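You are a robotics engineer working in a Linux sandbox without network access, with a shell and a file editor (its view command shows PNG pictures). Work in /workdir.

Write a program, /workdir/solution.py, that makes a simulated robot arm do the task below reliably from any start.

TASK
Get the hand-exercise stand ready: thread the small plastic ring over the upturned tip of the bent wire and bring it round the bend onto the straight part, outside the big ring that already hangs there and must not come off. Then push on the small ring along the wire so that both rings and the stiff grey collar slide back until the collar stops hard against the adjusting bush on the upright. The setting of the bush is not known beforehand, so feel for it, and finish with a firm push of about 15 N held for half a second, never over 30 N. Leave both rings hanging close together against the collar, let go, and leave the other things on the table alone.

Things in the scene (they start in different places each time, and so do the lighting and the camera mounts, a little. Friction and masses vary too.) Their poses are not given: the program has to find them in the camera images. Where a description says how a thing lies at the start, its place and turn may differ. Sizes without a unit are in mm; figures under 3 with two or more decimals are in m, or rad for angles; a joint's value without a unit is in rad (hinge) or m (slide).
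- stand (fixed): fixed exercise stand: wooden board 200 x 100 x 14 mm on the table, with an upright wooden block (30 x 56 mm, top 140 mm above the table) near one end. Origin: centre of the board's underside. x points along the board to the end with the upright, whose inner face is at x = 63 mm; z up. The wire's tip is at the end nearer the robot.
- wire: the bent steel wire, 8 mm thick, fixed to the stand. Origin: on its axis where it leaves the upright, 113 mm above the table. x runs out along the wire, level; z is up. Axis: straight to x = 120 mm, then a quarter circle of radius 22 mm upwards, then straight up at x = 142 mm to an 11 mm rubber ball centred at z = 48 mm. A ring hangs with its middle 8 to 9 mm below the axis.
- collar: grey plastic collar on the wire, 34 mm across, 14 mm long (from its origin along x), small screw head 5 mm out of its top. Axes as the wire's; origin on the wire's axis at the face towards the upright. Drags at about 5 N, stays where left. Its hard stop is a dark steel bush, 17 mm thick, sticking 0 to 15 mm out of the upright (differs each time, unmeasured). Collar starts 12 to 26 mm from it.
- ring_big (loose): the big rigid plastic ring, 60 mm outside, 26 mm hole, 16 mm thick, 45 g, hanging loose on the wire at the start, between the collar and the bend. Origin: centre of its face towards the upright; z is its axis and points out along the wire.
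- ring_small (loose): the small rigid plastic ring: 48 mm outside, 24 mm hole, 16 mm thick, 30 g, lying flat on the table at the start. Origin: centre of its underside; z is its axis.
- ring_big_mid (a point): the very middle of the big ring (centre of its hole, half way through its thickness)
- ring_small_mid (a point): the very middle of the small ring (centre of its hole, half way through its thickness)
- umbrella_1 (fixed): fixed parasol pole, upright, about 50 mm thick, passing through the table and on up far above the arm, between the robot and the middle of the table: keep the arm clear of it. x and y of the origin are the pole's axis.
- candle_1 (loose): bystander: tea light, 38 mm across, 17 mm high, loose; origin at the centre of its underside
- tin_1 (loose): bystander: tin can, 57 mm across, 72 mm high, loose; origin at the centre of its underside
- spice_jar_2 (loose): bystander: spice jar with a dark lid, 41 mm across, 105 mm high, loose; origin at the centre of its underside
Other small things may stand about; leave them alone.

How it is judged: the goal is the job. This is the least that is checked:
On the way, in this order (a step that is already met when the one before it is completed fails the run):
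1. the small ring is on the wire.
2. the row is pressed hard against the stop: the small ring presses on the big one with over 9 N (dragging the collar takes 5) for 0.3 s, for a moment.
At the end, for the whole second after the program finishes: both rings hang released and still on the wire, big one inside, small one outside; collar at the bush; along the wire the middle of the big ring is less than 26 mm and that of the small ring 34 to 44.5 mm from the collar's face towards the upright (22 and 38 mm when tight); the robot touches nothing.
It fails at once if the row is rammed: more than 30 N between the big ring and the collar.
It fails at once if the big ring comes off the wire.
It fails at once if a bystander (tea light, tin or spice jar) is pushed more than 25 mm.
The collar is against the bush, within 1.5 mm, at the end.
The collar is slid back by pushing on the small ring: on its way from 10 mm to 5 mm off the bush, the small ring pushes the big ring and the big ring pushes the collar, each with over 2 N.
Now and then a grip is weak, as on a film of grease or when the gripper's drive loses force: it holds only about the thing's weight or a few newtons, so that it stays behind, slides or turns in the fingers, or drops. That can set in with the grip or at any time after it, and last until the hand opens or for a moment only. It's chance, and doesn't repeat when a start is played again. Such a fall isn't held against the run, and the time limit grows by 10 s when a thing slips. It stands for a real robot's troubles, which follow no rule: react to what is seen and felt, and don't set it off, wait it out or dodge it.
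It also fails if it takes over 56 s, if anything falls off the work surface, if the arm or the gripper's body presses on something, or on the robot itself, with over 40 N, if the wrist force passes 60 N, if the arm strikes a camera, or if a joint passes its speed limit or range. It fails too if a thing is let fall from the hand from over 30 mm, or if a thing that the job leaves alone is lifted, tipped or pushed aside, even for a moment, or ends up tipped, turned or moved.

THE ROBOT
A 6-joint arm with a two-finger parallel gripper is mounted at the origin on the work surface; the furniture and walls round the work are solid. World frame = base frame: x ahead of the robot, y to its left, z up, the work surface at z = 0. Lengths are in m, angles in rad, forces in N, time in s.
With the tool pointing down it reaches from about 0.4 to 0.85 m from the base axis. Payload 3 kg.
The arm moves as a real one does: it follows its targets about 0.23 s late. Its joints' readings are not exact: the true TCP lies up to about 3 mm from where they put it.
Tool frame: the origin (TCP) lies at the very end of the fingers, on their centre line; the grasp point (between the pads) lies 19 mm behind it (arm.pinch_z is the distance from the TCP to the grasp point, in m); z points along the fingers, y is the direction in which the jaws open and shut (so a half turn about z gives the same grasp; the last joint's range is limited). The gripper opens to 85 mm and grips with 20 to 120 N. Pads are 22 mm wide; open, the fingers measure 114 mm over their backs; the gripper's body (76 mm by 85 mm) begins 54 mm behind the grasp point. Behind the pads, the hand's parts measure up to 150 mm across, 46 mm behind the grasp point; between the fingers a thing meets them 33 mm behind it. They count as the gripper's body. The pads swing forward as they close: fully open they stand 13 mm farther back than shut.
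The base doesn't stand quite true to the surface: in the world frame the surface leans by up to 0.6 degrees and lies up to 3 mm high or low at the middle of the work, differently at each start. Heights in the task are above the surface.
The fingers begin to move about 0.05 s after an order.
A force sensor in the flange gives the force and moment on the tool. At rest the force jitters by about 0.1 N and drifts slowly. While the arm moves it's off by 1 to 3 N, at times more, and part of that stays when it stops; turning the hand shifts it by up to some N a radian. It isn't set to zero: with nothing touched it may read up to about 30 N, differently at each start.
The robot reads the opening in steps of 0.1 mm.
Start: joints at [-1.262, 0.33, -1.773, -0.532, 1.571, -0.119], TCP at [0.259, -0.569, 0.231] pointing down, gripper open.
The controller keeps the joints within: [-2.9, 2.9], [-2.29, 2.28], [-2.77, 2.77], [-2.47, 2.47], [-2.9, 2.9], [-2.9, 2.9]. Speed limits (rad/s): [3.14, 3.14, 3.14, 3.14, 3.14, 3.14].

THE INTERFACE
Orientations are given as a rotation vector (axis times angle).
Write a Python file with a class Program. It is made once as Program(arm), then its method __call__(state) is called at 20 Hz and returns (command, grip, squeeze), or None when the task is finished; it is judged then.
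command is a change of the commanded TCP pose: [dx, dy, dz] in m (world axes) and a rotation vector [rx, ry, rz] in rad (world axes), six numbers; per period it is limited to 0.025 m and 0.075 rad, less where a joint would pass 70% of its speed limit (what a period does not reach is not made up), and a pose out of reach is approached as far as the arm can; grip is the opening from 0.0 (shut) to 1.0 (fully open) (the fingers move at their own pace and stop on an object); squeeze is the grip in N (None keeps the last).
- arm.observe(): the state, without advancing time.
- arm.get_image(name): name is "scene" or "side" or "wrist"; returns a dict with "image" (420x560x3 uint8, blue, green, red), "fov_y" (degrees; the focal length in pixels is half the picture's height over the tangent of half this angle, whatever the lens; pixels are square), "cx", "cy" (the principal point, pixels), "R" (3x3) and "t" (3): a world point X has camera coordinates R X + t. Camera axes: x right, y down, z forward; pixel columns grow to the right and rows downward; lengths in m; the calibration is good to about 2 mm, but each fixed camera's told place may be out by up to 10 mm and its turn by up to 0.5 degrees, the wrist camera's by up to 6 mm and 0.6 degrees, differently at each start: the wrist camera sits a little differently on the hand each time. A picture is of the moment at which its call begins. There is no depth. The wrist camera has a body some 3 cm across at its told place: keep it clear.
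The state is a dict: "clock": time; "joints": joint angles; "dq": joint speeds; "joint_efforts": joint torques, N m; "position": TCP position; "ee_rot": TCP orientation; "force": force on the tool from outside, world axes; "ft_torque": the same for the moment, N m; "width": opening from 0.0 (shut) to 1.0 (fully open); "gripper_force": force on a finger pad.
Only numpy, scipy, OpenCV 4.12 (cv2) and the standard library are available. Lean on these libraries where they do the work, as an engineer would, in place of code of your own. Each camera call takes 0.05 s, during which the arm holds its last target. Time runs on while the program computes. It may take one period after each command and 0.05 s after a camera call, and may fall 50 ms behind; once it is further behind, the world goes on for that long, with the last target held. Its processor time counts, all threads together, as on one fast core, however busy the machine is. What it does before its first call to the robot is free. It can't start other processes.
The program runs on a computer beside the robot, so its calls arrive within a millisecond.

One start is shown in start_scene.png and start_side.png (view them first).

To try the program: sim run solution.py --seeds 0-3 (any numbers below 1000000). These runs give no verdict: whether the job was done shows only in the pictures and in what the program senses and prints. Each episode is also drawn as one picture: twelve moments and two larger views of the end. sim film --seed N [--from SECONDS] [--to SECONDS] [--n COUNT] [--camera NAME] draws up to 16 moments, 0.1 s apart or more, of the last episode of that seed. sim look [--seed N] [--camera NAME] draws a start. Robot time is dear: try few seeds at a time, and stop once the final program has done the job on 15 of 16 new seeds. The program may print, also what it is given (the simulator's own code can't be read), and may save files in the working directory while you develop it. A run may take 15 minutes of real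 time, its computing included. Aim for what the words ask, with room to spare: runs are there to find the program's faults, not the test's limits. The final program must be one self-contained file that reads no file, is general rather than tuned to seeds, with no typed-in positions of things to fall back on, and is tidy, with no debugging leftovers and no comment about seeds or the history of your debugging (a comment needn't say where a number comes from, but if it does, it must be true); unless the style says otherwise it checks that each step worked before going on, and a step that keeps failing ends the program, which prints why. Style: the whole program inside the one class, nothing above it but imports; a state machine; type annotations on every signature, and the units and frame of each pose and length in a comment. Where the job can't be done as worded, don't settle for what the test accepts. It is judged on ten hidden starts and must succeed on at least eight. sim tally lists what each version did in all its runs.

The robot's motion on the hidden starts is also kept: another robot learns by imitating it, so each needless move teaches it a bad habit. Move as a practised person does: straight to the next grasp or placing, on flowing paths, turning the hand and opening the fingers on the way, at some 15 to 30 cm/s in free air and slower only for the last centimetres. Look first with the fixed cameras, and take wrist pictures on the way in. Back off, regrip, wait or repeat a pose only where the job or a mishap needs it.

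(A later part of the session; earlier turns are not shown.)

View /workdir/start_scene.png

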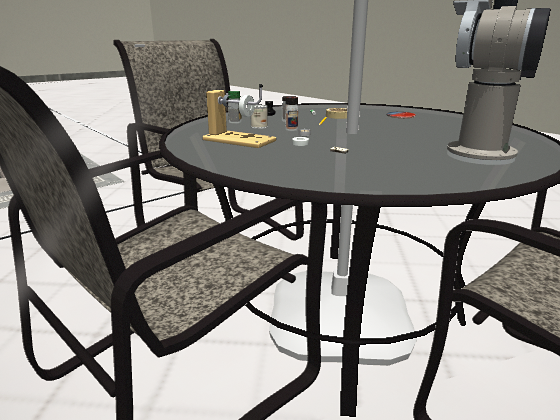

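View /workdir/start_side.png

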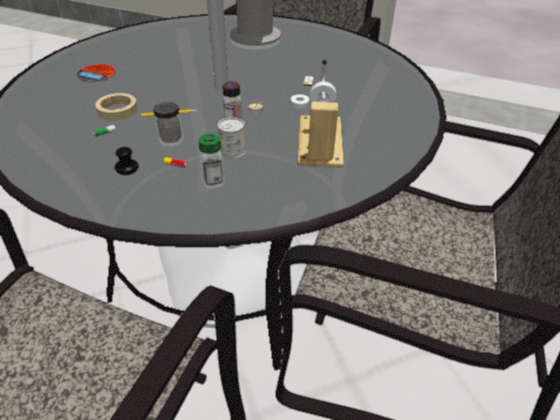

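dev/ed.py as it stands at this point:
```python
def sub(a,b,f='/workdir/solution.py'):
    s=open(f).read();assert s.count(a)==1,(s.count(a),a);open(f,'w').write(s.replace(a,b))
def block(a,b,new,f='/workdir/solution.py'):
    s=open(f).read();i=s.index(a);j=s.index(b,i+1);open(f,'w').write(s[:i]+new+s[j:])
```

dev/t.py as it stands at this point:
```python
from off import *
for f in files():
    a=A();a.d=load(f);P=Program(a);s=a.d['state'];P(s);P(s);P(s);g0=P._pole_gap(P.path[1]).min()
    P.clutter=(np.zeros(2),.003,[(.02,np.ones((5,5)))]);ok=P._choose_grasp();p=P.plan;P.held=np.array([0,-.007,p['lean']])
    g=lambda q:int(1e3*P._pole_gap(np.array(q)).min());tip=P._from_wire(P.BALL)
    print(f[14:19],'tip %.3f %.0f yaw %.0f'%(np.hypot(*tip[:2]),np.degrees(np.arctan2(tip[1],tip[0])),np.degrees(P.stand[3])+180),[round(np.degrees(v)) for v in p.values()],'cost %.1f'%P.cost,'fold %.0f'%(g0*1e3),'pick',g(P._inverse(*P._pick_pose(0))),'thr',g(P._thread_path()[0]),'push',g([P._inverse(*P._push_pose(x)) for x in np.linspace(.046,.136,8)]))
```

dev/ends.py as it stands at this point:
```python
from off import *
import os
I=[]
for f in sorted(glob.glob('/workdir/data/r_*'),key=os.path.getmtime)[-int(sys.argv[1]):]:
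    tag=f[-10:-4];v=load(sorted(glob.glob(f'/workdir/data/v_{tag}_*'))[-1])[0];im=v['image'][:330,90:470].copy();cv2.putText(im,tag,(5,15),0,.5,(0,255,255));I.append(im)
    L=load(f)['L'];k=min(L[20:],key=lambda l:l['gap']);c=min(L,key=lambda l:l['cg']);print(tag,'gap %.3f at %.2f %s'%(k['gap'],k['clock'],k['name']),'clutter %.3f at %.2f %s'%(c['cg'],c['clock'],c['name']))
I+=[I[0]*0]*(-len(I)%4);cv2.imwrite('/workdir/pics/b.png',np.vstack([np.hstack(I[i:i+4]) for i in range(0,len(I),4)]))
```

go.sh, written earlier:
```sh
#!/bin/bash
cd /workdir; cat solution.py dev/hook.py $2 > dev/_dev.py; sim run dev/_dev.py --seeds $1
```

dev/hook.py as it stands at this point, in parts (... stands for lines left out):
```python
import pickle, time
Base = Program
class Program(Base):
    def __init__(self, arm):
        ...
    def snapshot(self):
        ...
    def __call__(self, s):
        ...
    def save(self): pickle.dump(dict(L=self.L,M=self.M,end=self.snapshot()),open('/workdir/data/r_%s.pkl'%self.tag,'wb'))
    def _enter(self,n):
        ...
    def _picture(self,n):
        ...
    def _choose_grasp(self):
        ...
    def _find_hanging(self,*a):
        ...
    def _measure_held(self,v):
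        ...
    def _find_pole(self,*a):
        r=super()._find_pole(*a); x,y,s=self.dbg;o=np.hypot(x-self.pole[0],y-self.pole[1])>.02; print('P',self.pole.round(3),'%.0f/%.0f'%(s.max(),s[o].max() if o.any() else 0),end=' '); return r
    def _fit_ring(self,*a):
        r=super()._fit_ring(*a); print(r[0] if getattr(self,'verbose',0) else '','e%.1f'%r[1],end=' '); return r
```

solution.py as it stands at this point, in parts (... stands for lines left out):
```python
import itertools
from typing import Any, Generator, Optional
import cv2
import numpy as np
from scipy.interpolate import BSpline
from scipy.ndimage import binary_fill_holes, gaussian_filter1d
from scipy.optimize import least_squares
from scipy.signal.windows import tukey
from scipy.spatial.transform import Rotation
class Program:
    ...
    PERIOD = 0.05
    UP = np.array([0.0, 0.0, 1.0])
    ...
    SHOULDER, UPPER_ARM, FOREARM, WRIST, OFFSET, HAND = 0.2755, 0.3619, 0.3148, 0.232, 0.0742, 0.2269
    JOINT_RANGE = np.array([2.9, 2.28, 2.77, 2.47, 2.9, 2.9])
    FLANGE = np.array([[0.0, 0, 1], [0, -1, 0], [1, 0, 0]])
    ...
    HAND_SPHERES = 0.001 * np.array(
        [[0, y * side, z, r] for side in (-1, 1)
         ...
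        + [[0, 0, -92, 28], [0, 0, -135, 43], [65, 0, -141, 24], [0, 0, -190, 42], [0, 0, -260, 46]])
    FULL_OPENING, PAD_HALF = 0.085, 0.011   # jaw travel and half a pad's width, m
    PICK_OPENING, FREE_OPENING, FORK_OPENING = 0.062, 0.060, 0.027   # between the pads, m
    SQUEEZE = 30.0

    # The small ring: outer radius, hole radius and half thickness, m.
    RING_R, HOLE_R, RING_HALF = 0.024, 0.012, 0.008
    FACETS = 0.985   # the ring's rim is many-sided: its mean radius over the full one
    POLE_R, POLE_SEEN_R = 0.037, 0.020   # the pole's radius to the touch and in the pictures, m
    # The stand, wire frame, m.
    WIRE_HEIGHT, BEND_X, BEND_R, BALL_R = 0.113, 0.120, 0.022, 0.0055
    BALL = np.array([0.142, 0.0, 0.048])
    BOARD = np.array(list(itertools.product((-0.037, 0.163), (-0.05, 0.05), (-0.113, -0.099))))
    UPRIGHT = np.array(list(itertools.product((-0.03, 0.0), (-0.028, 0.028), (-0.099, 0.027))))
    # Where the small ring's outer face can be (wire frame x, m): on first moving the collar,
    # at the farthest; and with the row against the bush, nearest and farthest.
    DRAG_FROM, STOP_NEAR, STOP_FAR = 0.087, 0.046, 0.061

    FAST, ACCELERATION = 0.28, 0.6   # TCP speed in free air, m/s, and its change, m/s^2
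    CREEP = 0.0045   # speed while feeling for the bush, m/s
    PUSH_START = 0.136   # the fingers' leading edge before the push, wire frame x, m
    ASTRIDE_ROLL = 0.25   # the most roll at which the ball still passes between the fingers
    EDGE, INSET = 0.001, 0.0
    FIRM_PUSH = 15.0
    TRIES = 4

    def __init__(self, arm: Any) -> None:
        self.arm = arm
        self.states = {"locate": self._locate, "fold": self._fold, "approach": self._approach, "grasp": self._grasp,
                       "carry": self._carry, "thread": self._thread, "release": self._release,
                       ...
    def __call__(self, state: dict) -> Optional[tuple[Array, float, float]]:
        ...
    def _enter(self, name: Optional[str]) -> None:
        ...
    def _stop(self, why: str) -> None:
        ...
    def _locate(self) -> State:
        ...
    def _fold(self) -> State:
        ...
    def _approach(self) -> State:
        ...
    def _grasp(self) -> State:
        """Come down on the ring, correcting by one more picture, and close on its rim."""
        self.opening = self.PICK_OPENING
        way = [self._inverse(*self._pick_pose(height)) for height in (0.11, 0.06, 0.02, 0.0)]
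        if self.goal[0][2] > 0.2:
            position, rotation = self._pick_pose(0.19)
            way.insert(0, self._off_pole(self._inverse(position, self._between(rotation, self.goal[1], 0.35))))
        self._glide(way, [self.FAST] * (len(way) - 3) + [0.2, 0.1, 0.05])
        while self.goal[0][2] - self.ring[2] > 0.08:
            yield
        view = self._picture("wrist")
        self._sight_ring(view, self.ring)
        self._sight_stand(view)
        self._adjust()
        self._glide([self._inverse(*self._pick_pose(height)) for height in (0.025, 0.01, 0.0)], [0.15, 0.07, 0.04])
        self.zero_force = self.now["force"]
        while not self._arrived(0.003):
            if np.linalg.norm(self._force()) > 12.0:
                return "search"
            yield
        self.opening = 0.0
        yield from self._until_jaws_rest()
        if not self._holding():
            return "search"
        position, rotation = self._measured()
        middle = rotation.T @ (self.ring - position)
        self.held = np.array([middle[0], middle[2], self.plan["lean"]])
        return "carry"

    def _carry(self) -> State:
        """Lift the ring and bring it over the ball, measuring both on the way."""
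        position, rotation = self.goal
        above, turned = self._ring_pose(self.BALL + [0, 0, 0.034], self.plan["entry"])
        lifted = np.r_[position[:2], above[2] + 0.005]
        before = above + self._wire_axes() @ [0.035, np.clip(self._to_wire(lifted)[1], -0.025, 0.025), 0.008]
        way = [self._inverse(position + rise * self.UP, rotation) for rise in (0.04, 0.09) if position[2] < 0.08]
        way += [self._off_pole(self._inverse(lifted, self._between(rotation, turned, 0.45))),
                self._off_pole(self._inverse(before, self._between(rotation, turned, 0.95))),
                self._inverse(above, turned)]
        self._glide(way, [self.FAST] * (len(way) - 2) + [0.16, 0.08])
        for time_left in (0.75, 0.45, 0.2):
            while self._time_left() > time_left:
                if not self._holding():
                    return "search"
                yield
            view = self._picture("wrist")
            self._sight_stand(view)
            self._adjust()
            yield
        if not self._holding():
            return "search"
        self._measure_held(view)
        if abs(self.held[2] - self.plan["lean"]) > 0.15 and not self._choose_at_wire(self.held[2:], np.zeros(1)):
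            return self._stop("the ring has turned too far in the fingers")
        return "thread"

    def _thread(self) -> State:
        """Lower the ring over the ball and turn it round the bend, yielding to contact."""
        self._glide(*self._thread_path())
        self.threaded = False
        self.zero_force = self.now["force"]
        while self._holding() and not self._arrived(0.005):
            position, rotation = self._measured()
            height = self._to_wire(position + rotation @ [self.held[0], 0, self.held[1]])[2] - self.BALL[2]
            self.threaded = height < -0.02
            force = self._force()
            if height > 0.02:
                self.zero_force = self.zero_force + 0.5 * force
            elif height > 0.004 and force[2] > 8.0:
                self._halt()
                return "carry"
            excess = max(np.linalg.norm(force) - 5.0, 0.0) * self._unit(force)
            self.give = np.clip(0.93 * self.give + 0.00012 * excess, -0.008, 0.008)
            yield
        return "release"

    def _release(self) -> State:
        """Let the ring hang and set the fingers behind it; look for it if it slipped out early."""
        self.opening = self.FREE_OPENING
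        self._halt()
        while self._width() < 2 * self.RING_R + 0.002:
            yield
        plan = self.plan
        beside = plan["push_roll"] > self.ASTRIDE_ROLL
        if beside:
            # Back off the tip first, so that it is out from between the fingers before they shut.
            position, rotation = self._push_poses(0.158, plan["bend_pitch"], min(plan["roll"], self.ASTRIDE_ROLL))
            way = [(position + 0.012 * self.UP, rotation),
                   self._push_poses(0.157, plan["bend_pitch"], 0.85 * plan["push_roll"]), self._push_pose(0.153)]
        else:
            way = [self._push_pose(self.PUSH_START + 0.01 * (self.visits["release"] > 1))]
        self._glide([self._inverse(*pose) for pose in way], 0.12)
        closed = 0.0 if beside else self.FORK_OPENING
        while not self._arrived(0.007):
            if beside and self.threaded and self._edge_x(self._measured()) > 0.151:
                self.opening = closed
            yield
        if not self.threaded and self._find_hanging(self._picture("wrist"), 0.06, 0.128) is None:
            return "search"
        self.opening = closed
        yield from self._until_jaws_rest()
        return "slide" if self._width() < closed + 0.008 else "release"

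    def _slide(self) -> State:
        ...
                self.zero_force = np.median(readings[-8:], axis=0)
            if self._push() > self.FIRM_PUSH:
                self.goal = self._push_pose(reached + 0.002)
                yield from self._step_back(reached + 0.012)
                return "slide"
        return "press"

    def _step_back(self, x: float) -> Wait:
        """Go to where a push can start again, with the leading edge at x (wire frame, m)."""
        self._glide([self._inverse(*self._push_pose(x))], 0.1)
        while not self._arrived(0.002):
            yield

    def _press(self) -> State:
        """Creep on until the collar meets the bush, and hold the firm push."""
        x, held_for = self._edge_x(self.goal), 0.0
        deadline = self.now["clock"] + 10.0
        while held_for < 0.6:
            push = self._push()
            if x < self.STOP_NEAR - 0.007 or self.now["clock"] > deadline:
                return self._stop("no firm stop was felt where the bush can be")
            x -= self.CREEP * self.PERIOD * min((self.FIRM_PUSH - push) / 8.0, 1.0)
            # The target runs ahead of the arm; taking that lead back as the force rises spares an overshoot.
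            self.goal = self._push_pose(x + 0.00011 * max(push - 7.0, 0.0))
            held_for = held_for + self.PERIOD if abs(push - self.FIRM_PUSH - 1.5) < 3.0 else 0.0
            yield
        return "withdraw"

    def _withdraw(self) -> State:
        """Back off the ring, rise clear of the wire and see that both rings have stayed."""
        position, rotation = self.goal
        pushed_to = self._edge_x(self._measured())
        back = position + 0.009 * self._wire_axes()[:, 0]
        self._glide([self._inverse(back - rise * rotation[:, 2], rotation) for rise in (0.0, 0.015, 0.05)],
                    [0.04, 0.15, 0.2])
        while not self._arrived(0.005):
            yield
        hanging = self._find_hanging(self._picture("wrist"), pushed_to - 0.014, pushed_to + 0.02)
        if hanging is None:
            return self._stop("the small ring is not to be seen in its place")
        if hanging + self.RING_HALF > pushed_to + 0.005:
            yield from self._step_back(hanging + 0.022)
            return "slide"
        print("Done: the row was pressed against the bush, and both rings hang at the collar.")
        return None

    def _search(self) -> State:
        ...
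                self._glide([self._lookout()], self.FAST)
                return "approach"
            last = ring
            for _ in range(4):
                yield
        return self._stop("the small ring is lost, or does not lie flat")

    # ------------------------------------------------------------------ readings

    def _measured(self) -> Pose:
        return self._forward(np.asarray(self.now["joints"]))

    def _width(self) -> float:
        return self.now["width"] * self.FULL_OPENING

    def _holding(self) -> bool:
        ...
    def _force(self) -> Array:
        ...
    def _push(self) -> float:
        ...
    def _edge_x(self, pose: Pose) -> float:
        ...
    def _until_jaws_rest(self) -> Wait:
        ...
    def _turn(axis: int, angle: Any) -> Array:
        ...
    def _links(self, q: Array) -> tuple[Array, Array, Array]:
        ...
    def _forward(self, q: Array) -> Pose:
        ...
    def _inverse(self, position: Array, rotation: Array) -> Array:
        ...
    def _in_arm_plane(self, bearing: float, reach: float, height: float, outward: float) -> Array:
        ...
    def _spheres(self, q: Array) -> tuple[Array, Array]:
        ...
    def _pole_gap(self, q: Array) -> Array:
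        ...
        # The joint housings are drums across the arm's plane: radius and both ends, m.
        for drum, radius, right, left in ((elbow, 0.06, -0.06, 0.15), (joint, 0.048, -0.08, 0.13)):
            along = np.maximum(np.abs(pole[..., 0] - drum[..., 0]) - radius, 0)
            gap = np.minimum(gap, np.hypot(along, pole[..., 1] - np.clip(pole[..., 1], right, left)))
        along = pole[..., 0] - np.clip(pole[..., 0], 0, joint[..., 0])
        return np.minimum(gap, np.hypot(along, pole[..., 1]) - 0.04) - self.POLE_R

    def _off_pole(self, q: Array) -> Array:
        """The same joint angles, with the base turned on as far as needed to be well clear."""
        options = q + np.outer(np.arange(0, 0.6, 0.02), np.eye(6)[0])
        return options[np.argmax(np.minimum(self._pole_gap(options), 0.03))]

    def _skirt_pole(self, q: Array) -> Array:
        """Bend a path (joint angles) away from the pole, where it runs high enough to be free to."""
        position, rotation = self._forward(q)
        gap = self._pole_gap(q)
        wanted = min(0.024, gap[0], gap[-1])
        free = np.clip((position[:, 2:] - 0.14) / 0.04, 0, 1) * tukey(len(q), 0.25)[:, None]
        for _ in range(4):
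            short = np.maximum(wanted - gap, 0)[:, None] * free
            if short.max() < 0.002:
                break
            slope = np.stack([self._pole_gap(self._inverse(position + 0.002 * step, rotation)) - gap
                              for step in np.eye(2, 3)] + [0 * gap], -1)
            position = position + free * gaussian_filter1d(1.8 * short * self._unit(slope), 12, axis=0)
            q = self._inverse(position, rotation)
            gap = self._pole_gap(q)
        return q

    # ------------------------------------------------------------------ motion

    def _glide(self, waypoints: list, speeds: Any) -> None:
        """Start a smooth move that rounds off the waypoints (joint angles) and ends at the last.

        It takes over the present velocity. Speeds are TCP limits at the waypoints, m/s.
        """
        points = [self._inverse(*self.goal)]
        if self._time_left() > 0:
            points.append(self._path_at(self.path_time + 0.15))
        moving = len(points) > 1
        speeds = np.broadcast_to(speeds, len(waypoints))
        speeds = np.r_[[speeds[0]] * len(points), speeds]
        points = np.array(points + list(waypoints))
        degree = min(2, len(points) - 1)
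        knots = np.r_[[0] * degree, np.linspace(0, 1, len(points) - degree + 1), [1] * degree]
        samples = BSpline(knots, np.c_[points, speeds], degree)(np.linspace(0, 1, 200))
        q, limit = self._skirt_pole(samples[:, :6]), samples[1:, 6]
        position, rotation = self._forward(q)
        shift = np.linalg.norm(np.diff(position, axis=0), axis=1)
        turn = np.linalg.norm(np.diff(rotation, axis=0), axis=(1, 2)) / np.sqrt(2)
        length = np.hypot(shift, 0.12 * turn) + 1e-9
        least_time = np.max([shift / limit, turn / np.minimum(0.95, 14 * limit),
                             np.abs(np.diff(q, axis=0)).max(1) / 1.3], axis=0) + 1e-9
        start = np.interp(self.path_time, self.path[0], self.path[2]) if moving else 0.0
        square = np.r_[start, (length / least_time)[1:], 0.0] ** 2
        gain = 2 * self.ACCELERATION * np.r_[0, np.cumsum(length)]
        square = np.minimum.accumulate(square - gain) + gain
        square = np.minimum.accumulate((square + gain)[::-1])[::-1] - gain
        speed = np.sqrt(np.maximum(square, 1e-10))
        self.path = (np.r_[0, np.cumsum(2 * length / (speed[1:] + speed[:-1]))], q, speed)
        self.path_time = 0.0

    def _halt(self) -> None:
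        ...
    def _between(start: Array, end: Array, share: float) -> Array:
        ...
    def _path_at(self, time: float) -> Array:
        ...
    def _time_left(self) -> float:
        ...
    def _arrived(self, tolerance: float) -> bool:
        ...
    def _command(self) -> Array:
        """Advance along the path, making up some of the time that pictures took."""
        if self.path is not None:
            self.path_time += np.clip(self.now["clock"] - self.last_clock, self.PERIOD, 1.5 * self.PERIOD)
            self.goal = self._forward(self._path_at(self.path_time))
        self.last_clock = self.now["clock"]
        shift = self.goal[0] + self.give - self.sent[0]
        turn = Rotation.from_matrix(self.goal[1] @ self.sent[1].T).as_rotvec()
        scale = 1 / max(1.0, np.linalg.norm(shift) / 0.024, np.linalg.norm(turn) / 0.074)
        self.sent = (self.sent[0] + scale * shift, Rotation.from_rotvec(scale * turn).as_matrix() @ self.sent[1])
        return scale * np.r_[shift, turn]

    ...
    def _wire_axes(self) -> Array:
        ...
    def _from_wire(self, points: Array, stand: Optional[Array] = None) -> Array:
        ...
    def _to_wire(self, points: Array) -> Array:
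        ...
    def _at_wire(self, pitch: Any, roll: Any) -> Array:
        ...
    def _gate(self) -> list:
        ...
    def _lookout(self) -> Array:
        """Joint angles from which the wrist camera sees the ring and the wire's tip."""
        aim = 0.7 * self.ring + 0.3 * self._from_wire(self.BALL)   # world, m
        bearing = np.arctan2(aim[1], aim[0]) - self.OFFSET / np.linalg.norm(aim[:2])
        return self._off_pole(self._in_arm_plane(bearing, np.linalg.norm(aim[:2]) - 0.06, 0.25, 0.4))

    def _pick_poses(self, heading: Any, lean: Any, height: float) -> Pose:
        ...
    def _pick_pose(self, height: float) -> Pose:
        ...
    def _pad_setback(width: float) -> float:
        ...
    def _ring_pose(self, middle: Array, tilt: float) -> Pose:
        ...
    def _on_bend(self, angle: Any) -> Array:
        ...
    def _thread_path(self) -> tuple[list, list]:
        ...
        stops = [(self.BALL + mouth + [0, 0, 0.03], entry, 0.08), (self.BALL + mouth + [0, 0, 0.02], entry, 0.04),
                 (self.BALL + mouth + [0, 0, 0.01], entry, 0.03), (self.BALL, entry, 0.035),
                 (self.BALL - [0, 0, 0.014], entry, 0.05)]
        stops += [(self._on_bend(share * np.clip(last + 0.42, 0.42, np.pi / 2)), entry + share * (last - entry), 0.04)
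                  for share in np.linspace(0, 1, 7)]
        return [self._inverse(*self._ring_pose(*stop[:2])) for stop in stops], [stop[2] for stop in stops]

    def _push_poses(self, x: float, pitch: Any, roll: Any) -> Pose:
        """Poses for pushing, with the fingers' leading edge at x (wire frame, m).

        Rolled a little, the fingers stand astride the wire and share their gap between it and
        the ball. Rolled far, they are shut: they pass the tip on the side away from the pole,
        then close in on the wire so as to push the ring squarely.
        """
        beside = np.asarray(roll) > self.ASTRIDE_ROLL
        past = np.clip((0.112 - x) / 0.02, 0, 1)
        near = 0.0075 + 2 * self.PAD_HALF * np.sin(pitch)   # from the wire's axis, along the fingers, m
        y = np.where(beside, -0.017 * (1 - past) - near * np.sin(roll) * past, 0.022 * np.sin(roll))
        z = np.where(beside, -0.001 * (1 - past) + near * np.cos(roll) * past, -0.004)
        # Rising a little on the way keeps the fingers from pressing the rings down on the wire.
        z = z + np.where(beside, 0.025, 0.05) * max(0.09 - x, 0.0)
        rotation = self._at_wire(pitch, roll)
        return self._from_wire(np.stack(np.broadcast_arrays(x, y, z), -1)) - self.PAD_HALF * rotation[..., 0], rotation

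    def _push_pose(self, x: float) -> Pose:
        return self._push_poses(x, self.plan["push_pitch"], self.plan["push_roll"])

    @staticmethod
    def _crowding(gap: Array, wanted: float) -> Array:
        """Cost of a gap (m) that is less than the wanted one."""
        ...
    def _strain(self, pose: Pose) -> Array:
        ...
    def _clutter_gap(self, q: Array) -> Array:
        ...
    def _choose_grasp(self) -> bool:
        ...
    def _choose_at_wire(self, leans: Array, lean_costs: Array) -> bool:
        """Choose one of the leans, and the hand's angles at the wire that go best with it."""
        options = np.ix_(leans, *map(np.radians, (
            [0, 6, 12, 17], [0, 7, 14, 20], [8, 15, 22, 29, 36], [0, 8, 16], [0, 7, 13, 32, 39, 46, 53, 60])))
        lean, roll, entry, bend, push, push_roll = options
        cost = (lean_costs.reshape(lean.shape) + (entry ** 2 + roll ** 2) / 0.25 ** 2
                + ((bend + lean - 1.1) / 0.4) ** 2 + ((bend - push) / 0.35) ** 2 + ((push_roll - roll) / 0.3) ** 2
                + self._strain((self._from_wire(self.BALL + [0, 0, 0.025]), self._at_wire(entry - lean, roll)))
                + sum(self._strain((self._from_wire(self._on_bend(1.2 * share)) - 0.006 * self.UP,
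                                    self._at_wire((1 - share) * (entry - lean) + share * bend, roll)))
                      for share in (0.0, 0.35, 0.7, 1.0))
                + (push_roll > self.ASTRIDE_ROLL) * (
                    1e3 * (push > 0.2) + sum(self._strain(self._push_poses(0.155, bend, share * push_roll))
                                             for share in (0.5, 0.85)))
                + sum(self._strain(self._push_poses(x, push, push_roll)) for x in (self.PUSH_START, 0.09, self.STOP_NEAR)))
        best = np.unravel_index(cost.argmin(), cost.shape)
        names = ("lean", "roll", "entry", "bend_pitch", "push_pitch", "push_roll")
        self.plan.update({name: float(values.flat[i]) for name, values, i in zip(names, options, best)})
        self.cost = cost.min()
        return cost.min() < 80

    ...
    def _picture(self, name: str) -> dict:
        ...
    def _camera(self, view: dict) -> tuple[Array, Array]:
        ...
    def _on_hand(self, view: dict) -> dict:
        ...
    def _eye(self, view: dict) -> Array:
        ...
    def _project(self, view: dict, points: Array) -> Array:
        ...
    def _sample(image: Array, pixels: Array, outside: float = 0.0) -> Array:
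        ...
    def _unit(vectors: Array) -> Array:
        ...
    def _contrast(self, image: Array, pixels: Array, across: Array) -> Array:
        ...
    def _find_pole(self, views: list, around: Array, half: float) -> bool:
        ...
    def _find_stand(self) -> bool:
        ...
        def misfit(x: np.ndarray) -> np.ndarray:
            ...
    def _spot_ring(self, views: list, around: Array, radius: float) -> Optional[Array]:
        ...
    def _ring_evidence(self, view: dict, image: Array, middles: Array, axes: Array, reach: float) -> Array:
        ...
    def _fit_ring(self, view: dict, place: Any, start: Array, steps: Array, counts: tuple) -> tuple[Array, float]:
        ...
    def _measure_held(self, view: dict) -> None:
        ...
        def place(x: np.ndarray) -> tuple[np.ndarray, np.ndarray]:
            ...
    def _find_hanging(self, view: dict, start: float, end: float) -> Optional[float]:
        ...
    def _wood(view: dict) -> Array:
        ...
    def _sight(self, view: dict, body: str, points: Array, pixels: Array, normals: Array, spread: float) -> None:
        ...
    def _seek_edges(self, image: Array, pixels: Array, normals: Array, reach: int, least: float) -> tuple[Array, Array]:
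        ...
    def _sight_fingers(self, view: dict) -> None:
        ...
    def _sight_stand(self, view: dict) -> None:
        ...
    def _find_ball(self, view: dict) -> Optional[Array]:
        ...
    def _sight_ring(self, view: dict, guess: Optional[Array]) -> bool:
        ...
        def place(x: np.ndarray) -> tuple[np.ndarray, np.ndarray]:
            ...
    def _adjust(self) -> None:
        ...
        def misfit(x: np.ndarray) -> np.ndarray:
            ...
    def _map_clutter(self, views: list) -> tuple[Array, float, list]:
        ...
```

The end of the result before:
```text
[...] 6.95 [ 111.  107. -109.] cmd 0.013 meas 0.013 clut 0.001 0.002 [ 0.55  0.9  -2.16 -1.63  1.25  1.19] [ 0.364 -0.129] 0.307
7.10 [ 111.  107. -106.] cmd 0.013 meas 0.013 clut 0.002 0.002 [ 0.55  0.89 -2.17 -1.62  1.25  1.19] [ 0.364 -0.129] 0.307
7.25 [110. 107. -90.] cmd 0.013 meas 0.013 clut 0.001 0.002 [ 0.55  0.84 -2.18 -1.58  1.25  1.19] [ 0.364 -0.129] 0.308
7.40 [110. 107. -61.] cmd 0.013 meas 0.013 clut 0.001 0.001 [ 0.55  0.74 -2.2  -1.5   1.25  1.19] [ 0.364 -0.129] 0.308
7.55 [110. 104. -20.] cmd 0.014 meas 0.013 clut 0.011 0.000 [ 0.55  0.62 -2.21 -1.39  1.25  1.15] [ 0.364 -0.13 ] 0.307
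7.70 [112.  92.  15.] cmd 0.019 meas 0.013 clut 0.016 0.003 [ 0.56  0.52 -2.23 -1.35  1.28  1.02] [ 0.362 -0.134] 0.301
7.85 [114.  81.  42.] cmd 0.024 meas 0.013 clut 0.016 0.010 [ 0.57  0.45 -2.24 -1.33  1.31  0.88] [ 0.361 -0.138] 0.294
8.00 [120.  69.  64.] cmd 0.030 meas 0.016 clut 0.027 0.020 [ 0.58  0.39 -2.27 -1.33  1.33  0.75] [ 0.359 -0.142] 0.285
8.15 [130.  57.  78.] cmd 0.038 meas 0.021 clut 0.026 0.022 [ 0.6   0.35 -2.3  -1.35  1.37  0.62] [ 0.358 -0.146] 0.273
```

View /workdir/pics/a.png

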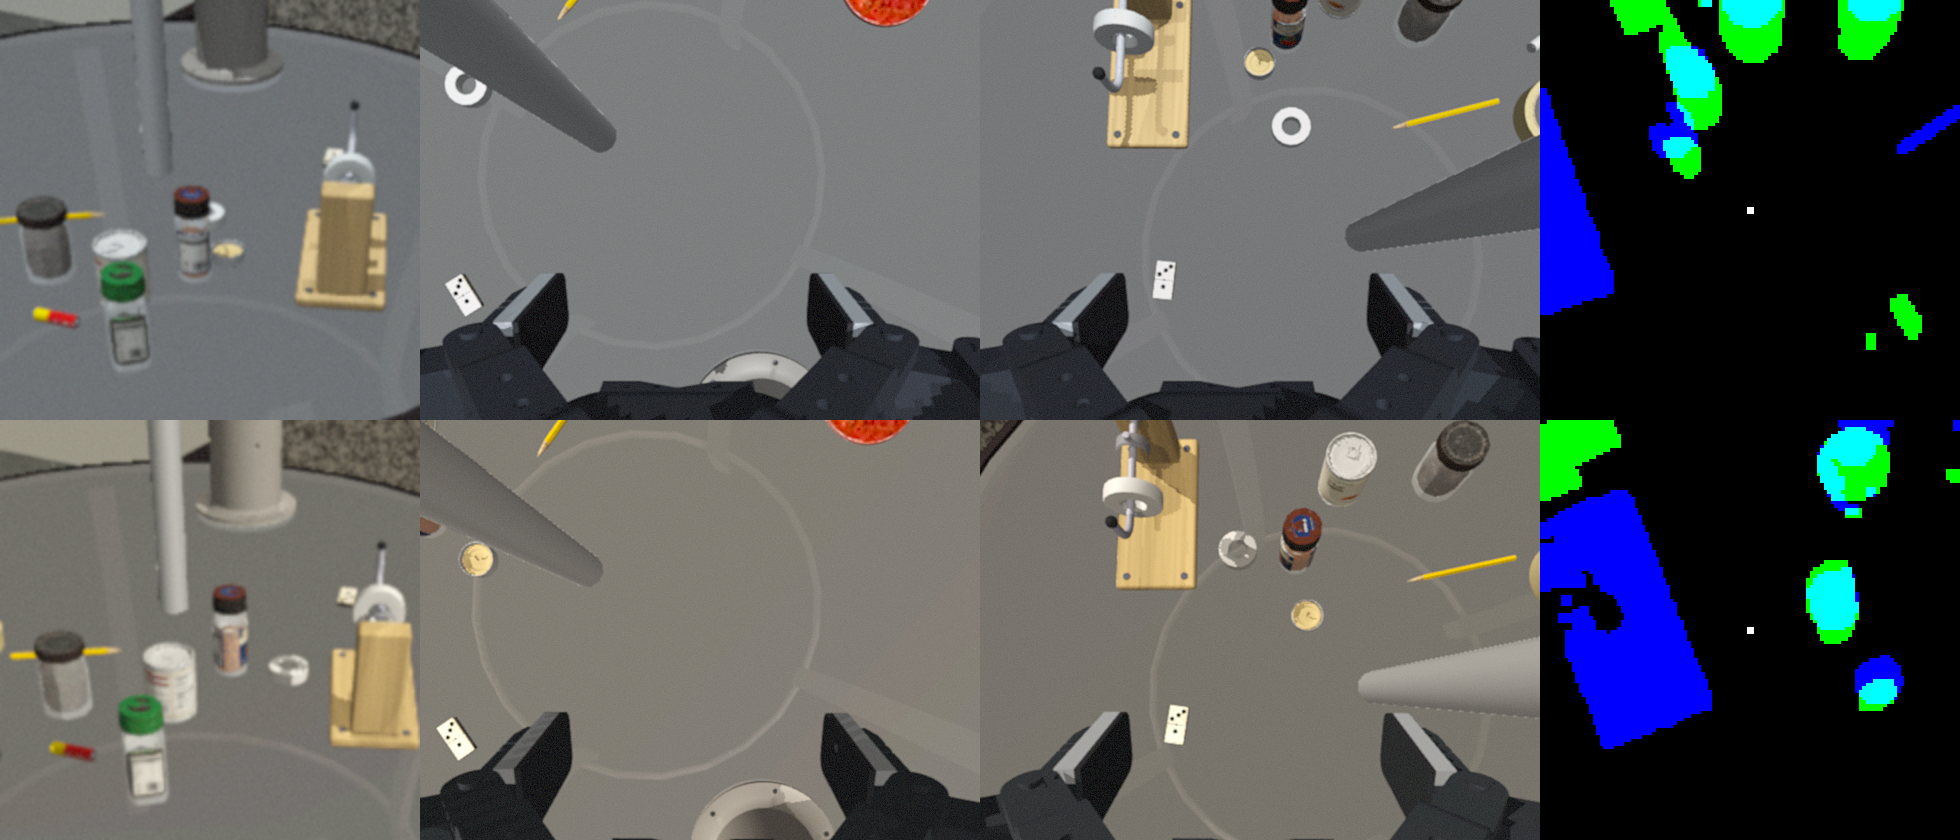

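```bash
cd /workdir/dev; python3 - <<'E'
from ed import *
sub("    EDGE, INSET = 0.001, 0.0\n","")
sub("    # Where the small ring's outer","    EDGE, INSET = 0.0035, 0.0004   # how far rounding draws the board's outline in: up or down, and sideways\n    # Where the small ring's outer")
sub("FACETS = 0.985   # the ring's rim is many-sided: its mean radius over the full one","FACETS = 0.975   # the ring's radius in the pictures over its full one: its rim is many-sided")
sub("def _glide(self, waypoints: list, speeds: Any) -> None:","def _glide(self, waypoints: list, speeds: Any, in_free_air: bool = True) -> None:")
sub("Speeds are TCP limits at the waypoints, m/s.\n","Speeds are TCP limits at the waypoints, m/s. A move\n        in free air may be bent to keep off the pole.\n")
sub("        q, limit = self._skirt_pole(samples[:, :6]), samples[1:, 6]\n","        q, limit = samples[:, :6], samples[1:, 6]\n        if in_free_air:\n            q = self._skirt_pole(q)\n")
sub("(position[:, 2:] - 0.14) / 0.04","(position[:, 2:] - 0.1) / 0.02")
sub("wanted = min(0.024, gap[0], gap[-1])","wanted = np.interp(np.linspace(0, 1, len(q)), [0, 0.3, 0.7, 1], np.minimum([gap[0], 1, 1, gap[-1]], 0.024))")
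sub("self._glide(*self._thread_path())","self._glide(*self._thread_path(), in_free_air=False)")
sub("self._glide([self._inverse(*self._push_pose(x))], 0.1)","self._glide([self._inverse(*self._push_pose(x))], 0.06, in_free_air=False)")
sub("[0.04, 0.15, 0.2])","[0.04, 0.15, 0.2], in_free_air=False)")
sub("way.insert(0, self._off_pole(self._inverse(position, self._between(rotation, self.goal[1], 0.35))))","way.insert(0, self._inverse(position, self._between(rotation, self.goal[1], 0.35)))")
sub('''        way += [self._off_pole(self._inverse(lifted, self._between(rotation, turned, 0.45))),
                self._off_pole(self._inverse(before, self._between(rotation, turned, 0.95))),
                self._inverse(above, turned)]''','''        way += [self._inverse(lifted, self._between(rotation, turned, 0.45)),
                self._inverse(before, self._between(rotation, turned, 0.95)), self._inverse(above, turned)]''')
sub("for rise in (0.04, 0.09) if","for rise in (0.05, 0.11) if")
block("    def _off_pole","    def _skirt_pole","")
sub('''        return self._off_pole(self._in_arm_plane(bearing, np.linalg.norm(aim[:2]) - 0.06, 0.25, 0.4))''','''        options = np.array([self._in_arm_plane(bearing + turn, np.linalg.norm(aim[:2]) - 0.06, 0.25, 0.4)
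                            for turn in np.arange(0, 0.6, 0.03)])
        return options[np.argmax(np.minimum(self._pole_gap(options), 0.035))]''')
sub('''        """Joint angles from which the wrist camera sees the ring and the wire's tip."""''','''        """Joint angles, well clear of the pole, from which the wrist camera sees the ring and the tip."""''')
block('''        plan = self.plan
        beside''',"    def _withdraw",'''        beside = self.plan["push_roll"] > self.ASTRIDE_ROLL
        self._glide(self._release_path(), 0.12, in_free_air=beside)
        closed = 0.0 if beside else self.FORK_OPENING
        while not self._arrived(0.007):
            if beside and self.threaded and self._edge_x(self._measured()) > 0.151:
                self.opening = closed
            yield
        view = self._picture("wrist")
        if not self.threaded and self._find_hanging(view, 0.06, 0.128) is None:
            return "search"
        self.opening = closed
        self._sight_stand(view)
        self._adjust()
        yield from self._until_jaws_rest()
        return "slide" if self._width() < closed + 0.008 else "release"

    def _slide(self) -> State:
        """Bring the rings up to the collar, and all three on to where the bush may be."""
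        self._halt()
        x = self._edge_x(self.goal)
        readings, speed = [], 0.0
        while x > self.STOP_FAR + 0.002:
            limit = np.interp(x, [self.STOP_FAR + 0.002, 0.075, 0.1], [self.CREEP, 0.03, 0.06])
            speed = min(limit, speed + 0.5 * self.ACCELERATION * self.PERIOD)
            x -= speed * self.PERIOD
            self.goal = self._push_pose(x)
            yield
            reached = self._edge_x(self._measured())
            if reached > self.DRAG_FROM + 0.003 and (len(readings) < 4 or np.linalg.norm(self._force()) < 2.5):
                readings.append(self.now["force"])
                self.zero_force = np.median(readings[-8:], axis=0)
            self._ease_sideways()
            if self._push() > self.FIRM_PUSH + 3.0:
                self.goal = self._push_pose(reached)
                yield from self._step_back(reached + 0.006)
                return "slide"
        return "press"

    def _press(self) -> State:
        """Creep on until the collar meets the bush, and hold the firm push with the row at rest."""
        x = self._edge_x(self.goal)
        deadline = self.now["clock"] + 12.0
        firm_at = []   # where the fingers were in each period of the firm push, wire frame x, m
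        while len(firm_at) < 13 or firm_at[-13] - firm_at[-1] > 0.0003:
            if x < self.STOP_NEAR - 0.009 or self.now["clock"] > deadline:
                return self._stop("no firm stop was felt where the bush can be")
            push, sideways = self._push(), self._ease_sideways()
            firm = self.FIRM_PUSH - 1.5 < push < self.FIRM_PUSH + 6.0 and sideways < 7.0
            firm_at = firm_at + [self._edge_x(self._measured())] if firm else []
            x -= self.CREEP * self.PERIOD * np.clip((self.FIRM_PUSH - push) / 8.0, -0.3, 1.0)
            # The target runs ahead of the arm; taking that lead back as the force rises spares an overshoot.
            self.goal = self._push_pose(x + 0.00011 * np.clip(push - 7.0, 0.0, 14.0))
            yield
        return "withdraw"

''')
sub("    def _withdraw(self) -> State:","    def _withdraw(self) -> State:") 
sub('''    # ------------------------------------------------------------------ readings
''','''    def _step_back(self, x: float) -> Wait:
        """Go to where a push can start again, with the leading edge at x (wire frame, m)."""
        self._glide([self._inverse(*self._push_pose(x))], 0.06, in_free_air=False)
        while not self._arrived(0.002):
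            yield

    def _ease_sideways(self) -> float:
        """Give way to force across the wire, which would only add friction; return its size."""
        across = self._force() - self._push() * self._wire_axes()[:, 0]
        size = float(np.linalg.norm(across))
        self.give = np.clip(self.give + 0.00003 * max(size - 2.5, 0.0) * self._unit(across), -0.004, 0.004)
        return size

    # ------------------------------------------------------------------ readings
''')
block("    def _push_poses","    def _push_pose(",'''    def _release_path(self) -> list:
        """Waypoints from the bend to where the push begins."""
        plan = self.plan
        if plan["push_roll"] < self.ASTRIDE_ROLL:
            return [self._inverse(*self._push_pose(self.PUSH_START + 0.01 * (self.visits["release"] > 1)))]
        # Back off the tip first, so that it is out from between the fingers before they shut.
        way = [self._push_poses(0.158, plan["bend_pitch"], min(plan["roll"], self.ASTRIDE_ROLL)),
               self._push_poses(0.157, plan["bend_pitch"], 0.85 * plan["push_roll"])]
        return ([self._inverse(position + 0.012 * self.UP, rotation) for position, rotation in way]
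                + [self._inverse(*self._push_pose(0.153))])

    def _push_poses(self, x: float, pitch: Any, roll: Any) -> Pose:
        """Poses for pushing, with the fingers' leading edge at x (wire frame, m).

        Rolled a little, the fingers stand astride the wire and share their gap between it and
        the ball; they rise slightly so as not to press the rings down on the wire. Rolled far,
        they are shut: they pass the tip on the side away from the pole, then move in over the
        wire so as to push the ring squarely.
        """
        roll = np.asarray(roll)
        astride = np.stack([x + 0 * roll, 0.022 * np.sin(roll), -0.004 + 0.05 * max(0.1 - x, 0.0) + 0 * roll], -1)
        shut = self._turn(0, roll) @ [x, np.interp(x, [0.092, 0.112], [-0.002, -0.014]), 0.011]
        edge = np.where(roll[..., None] > self.ASTRIDE_ROLL, shut, astride)
        rotation = self._at_wire(pitch, roll)
        return self._from_wire(edge) - self.PAD_HALF * rotation[..., 0], rotation

''')
sub("[0, 8, 16], [0, 7, 13, 32","[4, 10, 16], [0, 7, 13, 32")
sub("1e3 * (push > 0.2)","1e3 * (push > 0.1)")
sub("for share in (0.5, 0.85)))","for share in (0.45, 0.65, 0.85)))")
sub("((bend - push) / 0.35) ** 2","((bend - push) / 0.4) ** 2")
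sub('''        scale = 1 / max(1.0, np.linalg.norm(shift) / 0.024, np.linalg.norm(turn) / 0.074)
''','''        # Keep within what the controller takes in one period, since it drops the rest.
        joint_step = np.abs(self._inverse(self.sent[0] + shift, self.goal[1]) - self._inverse(*self.sent)).max()
        scale = 1 / max(1.0, np.linalg.norm(shift) / 0.024, np.linalg.norm(turn) / 0.074, joint_step / 0.1)
''')
E
sed -i 's/def _fit_ring/def _fit_ring/' hook.py; sed -i "s/'push',g(/'rel',(setattr(P,'path',None),setattr(P,'goal',P._forward(P._thread_path()[0][-1])),P._glide(P._release_path(),.12,p['push_roll']>.25),g(P.path[1]))[-1],'push',g(/" t.py; python3 t.py | cut -c1-150; rm ../data/[vr]_*; ./go.sh 20,27,28,30-34 | grep -v "drawn\|printed"; python3 ends.py 8
```

View /workdir/pics/b.png

```text
s_0_3 tip 0.567 39 yaw 19 [0, 6, 0, 36, 16, 7, 21] cost 2.3 fold 34 pick 26 thr 28 rel 41 push 25
s_1_6 tip 0.563 27 yaw 24 [0, 12, 20, 22, 4, 39, 32] cost 9.2 fold 47 pick 32 thr 24 rel 24 push 27
s_2_1 tip 0.576 42 yaw 36 [0, 0, 0, 36, 16, 0, 15] cost 2.2 fold 19 pick 22 thr 29 rel 36 push 29
s_3_3 tip 0.611 33 yaw 48 [30, 17, 0, 8, 4, 39, 38] cost 7.6 fold 68 pick 54 thr 13 rel 11 push 70
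s_4_4 tip 0.604 35 yaw 33 [30, 17, 0, 15, 4, 32, 52] cost 5.9 fold 54 pick 29 thr 16 rel 15 push 53
s_5_6 tip 0.596 30 yaw 27 [-10, 17, 14, 36, 4, 32, 32] cost 8.5 fold 55 pick 55 thr 18 rel 19 push 41
s_6_8 tip 0.601 42 yaw 20 [10, 0, 0, 36, 16, 0, 17] cost 1.5 fold 36 pick 26 thr 35 rel 52 push 37
s_7_8 tip 0.576 51 yaw 25 [10, 0, 0, 36, 16, 0, 19] cost 1.5 fold 52 pick 41 thr 80 rel 100 push 83
s_8_4 tip 0.555 24 yaw 25 [-20, 17, 0, 22, 4, 53, -35] cost 16.6 fold 20 pick 22 thr 30 rel 20 push 23
s_9_7 tip 0.487 28 yaw 21 [10, 0, 7, 22, 16, 0, 37] cost 2.6 fold 66 pick 68 thr 40 rel 45 push 19
s_10_ tip 0.600 35 yaw 43 [10, 17, 0, 29, 10, 13, 22] cost 4.0 fold 38 pick 26 thr 21 rel 18 push 18
s_11_ tip 0.581 37 yaw 43 [20, 12, 0, 29, 16, 13, 77] cost 4.4 fold 29 pick 19 thr 30 rel 31 push 29
s_12_ tip 0.565 27 yaw 27 [0, 6, 20, 22, 4, 39, 34] cost 10.0 fold 50 pick 44 thr 24 rel 24 push 26
s_13_ tip 0.570 41 yaw 45 [30, 0, 0, 22, 16, 0, 31] cost 2.9 fold 39 pick 21 thr 36 rel 40 push 35
s_14_ tip 0.594 37 yaw 24 [20, 6, 0, 29, 16, 13, 52] cost 2.1 fold 56 pick 46 thr 17 rel 30 push 31
s_15_ tip 0.515 32 yaw 31 [0, 12, 7, 22, 4, 32, 34] cost 6.2 fold 59 pick 48 thr 21 rel 27 push 41
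s_16_ tip 0.478 31 yaw 31 [10, 0, 0, 22, 16, 0, 38] cost 2.1 fold 69 pick 69 thr 25 rel 44 push 36
s_17_ tip 0.584 43 yaw 20 [20, 0, 0, 29, 16, 0, 124] cost 5.4 fold 39 pick 22 thr 28 rel 48 push 32
s_18_ tip 0.519 26 yaw 30 [10, 12, 14, 22, 4, 32, 30] cost 5.7 fold 49 pick 26 thr 34 rel 34 push 22
s_19_ tip 0.606 49 yaw 18 [20, 0, 0, 29, 16, 0, 62] cost 1.5 fold 79 pick 192 thr 80 rel 106 push 84
seed 20: ran (20.35 s)
  peaks (forces smoothed over 0.04 s; joint_speed as a share of its limit): {'wrist_N': 16.05, 'joint_speed': 0.41}
    P [0.372 0.068] 12/11 0.20 fold | P [0.374 0.066] 13/10 2.80 approach |  e6.6  e6.7  e6.9 P [0.378 0.078] 24/15 P [0.378 0.078] 26/9 
     plan [('lean', -10), ('roll', 12), ('entry', 14), ('bend_p', 22), ('push_p', 4), ('push_r', 46), ('headin', -4)] cost 15.8 cgap 0.015 ring [0.4267 0.3077 0.0076] pole [0.378 0.078]
    4.40 grasp |  e7.5 6.55 carry | [-0.0014 -0.0033 -0.1697] e5.7 [-0.0015 -0.0032 -0.1684] e5.7 exp [-0.0016 -0.0043 -0.1745] 8.35 thread | 10.40 release | 11.90 slide | 14.35 press | 18.05 withdraw | hang [0.045 9.829 1.861] Done: the row was pressed against the bush, and both rings hang at the collar.
    19.00 None | 
     thread F 1.6 slide F 0.9 press [ 5.3  5.   5.3 11.2 15.4 15.8 15.9 15.8 15.7 15.8] Fz 2.4 x 0.0509 after -0.9 tag 397606 pole gap 0.017 cpu max 0.044
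seed 27: ran (19.0 s)
  peaks (forces smoothed over 0.04 s; joint_speed as a share of its limit): {'wrist_N': 16.81, 'joint_speed': 0.42}
    P [0.376 0.092] 14/10 0.20 fold | P [0.382 0.08 ] 20/10 2.85 approach |  e7.0  e7.3  e7.6 P [0.378 0.078] 36/16 P [0.376 0.078] 33/12 
     plan [('lean', 0), ('roll', 17), ('entry', 20), ('bend_p', 29), ('push_p', 4), ('push_r', 32), ('headin', 36)] cost 8.2 cgap 0.054 ring [0.3333 0.348  0.0061] pole [0.376 0.078]
    4.35 grasp |  e6.3 6.45 carry | [ 0.0015 -0.0064 -0.0058] e5.4 [ 0.0016 -0.0064 -0.0061] e5.4 exp [ 0.0002 -0.006   0.    ] 8.35 thread | 10.45 release | 12.20 slide | 14.65 press | 16.65 withdraw | hang [ 0.053 10.543  1.302] Done: the row was pressed against the bush, and both rings hang at the collar.
    17.65 None | 
     thread F 1.8 slide F 6.4 press [ 6.3  5.7  8.3 12.8 16.7 16.5 16.5 16.6 16.6 16.7] Fz 4.2 x 0.0586 after -0.2 tag 586876 pole gap 0.017 cpu max 0.048
seed 28: ran (23.0 s)
  peaks (forces smoothed over 0.04 s; joint_speed as a share of its limit): {'wrist_N': 18.02, 'joint_speed': 0.41}
    P [0.374 0.086] 16/12 0.20 fold | P [0.38 0.08] 19/10 2.85 approach |  e7.3  e7.1  e7.3 P [0.378 0.078] 38/18 P [0.378 0.078] 30/7 
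     plan [('lean', 0), ('roll', 0), ('entry', 0), ('bend_p', 36), ('push_p', 16), ('push_r', 0), ('headin', 93)] cost 8.3 cgap 0.008 ring [0.4788 0.2036 0.0036] pole [0.378 0.078]
    4.35 grasp |  e7.0 7.10 carry | [ 0.001  -0.0076  0.0038] e4.3 [-0.0006 -0.0069 -0.1213] e4.1 exp [-0.0001 -0.0059  0.    ] 9.45 thread | 12.10 release | 13.35 slide | 15.45 press | 20.75 withdraw | hang [ 0.038 13.106  0.   ] Done: the row was pressed against the bush, and both rings hang at the collar.
    21.65 None | 
     thread F 5.3 slide F 1.7 press [ 5.9  5.7  7.1 12.9 16.8 17.3 17.1 17.3 16.9 17.1] Fz 2.6 x 0.0441 after 0.2 tag 439580 pole gap 0.015 cpu max 0.044
seed 30: ran (21.25 s)
  peaks (forces smoothed over 0.04 s; joint_speed as a share of its limit): {'wrist_N': 24.26, 'joint_speed': 0.41}
    P [0.384 0.078] 14/10 0.20 fold | P [0.38 0.08] 18/10 2.80 approach |  e6.5  e6.9  e7.2 P [0.38 0.08] 36/14 P [0.38 0.08] 28/3 
     plan [('lean', 0), ('roll', 6), ('entry', 20), ('bend_p', 22), ('push_p', 4), ('push_r', 32), ('headin', 30)] cost 11.3 cgap 0.031 ring [0.3962 0.3333 0.0099] pole [0.38 0.08]
    4.35 grasp |  e7.8 6.45 carry | [ 0.002  -0.0023 -0.0096] e5.8 [ 0.0021 -0.0027  0.    ] e5.8 exp [ 0.0004 -0.0061  0.    ] 8.20 thread | 10.15 release | 11.60 slide | 14.05 press | 19.00 withdraw | hang [ 0.051 11.341  2.24 ] Done: the row was pressed against the bush, and both rings hang at the collar.
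    19.90 None | 
     thread F 1.3 slide F 6.7 press [22.5 22.9 23.3 23.6 17.  16.1 16.1 15.9 16.1 16. ] Fz -0.7 x 0.0562 after -0.4 tag 399292 pole gap 0.022 cpu max 0.042
seed 31: ran (20.1 s)
  peaks (forces smoothed over 0.04 s; joint_speed as a share of its limit): {'wrist_N': 23.02, 'joint_speed': 0.41}
    P [0.384 0.078] 18/12 0.20 fold | P [0.376 0.078] 26/11 2.80 approach |  e7.4  e7.4  e7.3 P [0.376 0.078] 41/17 P [0.376 0.078] 26/5 
     plan [('lean', -10), ('roll', 6), ('entry', 20), ('bend_p', 22), ('push_p', 4), ('push_r', 39), ('headin', 19)] cost 25.5 cgap 0.032 ring [0.4348 0.358  0.0032] pole [0.376 0.078]
    4.40 grasp |  e7.3 6.50 carry | [ 0.0003 -0.005  -0.1563] e6.0 [ 0.0003 -0.0052 -0.1569] e6.0 exp [-0.0013 -0.0043 -0.1745] 8.30 thread | 10.20 release | 11.55 slide | 14.00 press | 17.85 withdraw | hang [0.049 9.929 1.333] Done: the row was pressed against the bush, and both rings hang at the collar.
    18.75 None | 
     thread F 1.9 slide F 5.4 press [ 0.3  0.2  1.2 11.  16.2 16.7 17.1 16.7 16.7 16.6] Fz -0.3 x 0.0553 after -0.9 tag 547524 pole gap 0.008 cpu max 0.043
seed 32: ran (21.85 s)
  peaks (forces smoothed over 0.04 s; joint_speed as a share of its limit): {'wrist_N': 18.98, 'joint_speed': 0.42}
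    P [0.376 0.082] 17/11 0.20 fold | P [0.378 0.08 ] 29/16 2.85 approach |  e6.0  e6.3  e6.6 P [0.378 0.078] 60/19 P [0.378 0.078] 42/9 
     plan [('lean', 10), ('roll', 17), ('entry', 7), ('bend_p', 29), ('push_p', 4), ('push_r', 32), ('headin', 54)] cost 7.5 cgap 0.009 ring [0.3873 0.1742 0.0102] pole [0.378 0.078]
    4.30 grasp |  e6.4 6.70 carry | [ 0.0026 -0.0007  0.1563] e5.7 [ 0.0026 -0.0008  0.1592] e5.7 exp [ 0.001  -0.0042  0.1745] 8.55 thread | 11.10 release | 13.00 slide | 15.40 press | 19.50 withdraw | hang [ 0.05  10.279  1.544] Done: the row was pressed against the bush, and both rings hang at the collar.
    20.50 None | 
     thread F 1.7 slide F 6.1 press [ 4.9  0.2  5.6 11.8 15.5 15.5 15.7 15.8 15.9 15.8] Fz 1.2 x 0.0547 after -0.1 tag 366602 pole gap 0.012 cpu max 0.046
seed 33: ran (19.8 s)
  peaks (forces smoothed over 0.04 s; joint_speed as a share of its limit): {'wrist_N': 18.32, 'joint_speed': 0.41}
    P [0.366 0.076] 10/7 0.20 fold | P [0.372 0.076] 15/13 2.85 approach |  e6.1  e6.4  e6.7 P [0.38 0.08] 31/9 P [0.38 0.08] 31/11 
     plan [('lean', 0), ('roll', 0), ('entry', 0), ('bend_p', 36), ('push_p', 16), ('push_r', 0), ('headin', 25)] cost 2.2 cgap 0.015 ring [0.4153 0.2927 0.0059] pole [0.38 0.08]
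    4.45 grasp |  e7.1 6.60 carry | [ 0.0019 -0.0053 -0.0058] e6.5 [ 0.0018 -0.0051 -0.0069] e6.5 exp [ 0.     -0.0061  0.    ] 8.30 thread | 10.90 release | 12.15 slide | 14.25 press | 17.50 withdraw | hang [ 0.048 13.443  0.   ] Done: the row was pressed against the bush, and both rings hang at the collar.
    18.45 None | 
     thread F 1.9 slide F 5.8 press [ 5.4  4.8  7.4 13.4 18.  17.9 17.6 17.7 18.  17.8] Fz 2.8 x 0.0532 after -0.6 tag 228683 pole gap 0.020 cpu max 0.044
seed 34: ran (19.9 s)
  peaks (forces smoothed over 0.04 s; joint_speed as a share of its limit): {'wrist_N': 18.35, 'joint_speed': 0.41}
    P [0.382 0.096] 19/13 0.20 fold | P [0.382 0.092] 20/17 2.85 approach |  e7.0  e7.2  e7.4 P [0.38  0.078] 26/18 P [0.38  0.078] 31/5 
     plan [('lean', 0), ('roll', 0), ('entry', 0), ('bend_p', 29), ('push_p', 16), ('push_r', 0), ('headin', 24)] cost 2.6 cgap 0.039 ring [0.4201 0.2848 0.0037] pole [0.38  0.078]
    4.35 grasp |  e6.2 6.50 carry | [ 0.0009 -0.005  -0.0106] e4.2 [ 0.0009 -0.0051 -0.0154] e4.2 exp [-0.0001 -0.0059  0.    ] 8.30 thread | 10.75 release | 11.70 slide | 13.80 press | 17.65 withdraw | hang [ 0.045 13.239  0.   ] Done: the row was pressed against the bush, and both rings hang at the collar.
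    18.55 None | 
     thread F 2.1 slide F 6.3 press [ 5.3  5.2  7.6 13.3 17.2 17.5 17.4 17.3 17.7 17.4] Fz 2.3 x 0.0507 after -0.1 tag 624881 pole gap 0.019 cpu max 0.051
8 run
586876 gap 0.017 at 10.90 release clutter 0.037 at 8.25 carry
397606 gap 0.017 at 11.25 release clutter 0.013 at 6.10 grasp
439580 gap 0.015 at 7.70 carry clutter 0.008 at 7.35 carry
399292 gap 0.022 at 10.35 release clutter 0.029 at 8.10 carry
547524 gap 0.008 at 10.55 release clutter 0.032 at 6.85 carry
228683 gap 0.020 at 7.85 carry clutter 0.015 at 6.65 carry
624881 gap 0.019 at 7.10 carry clutter 0.030 at 7.95 carry
366602 gap 0.012 at 8.55 thread clutter 0.009 at 6.05 grasp
```

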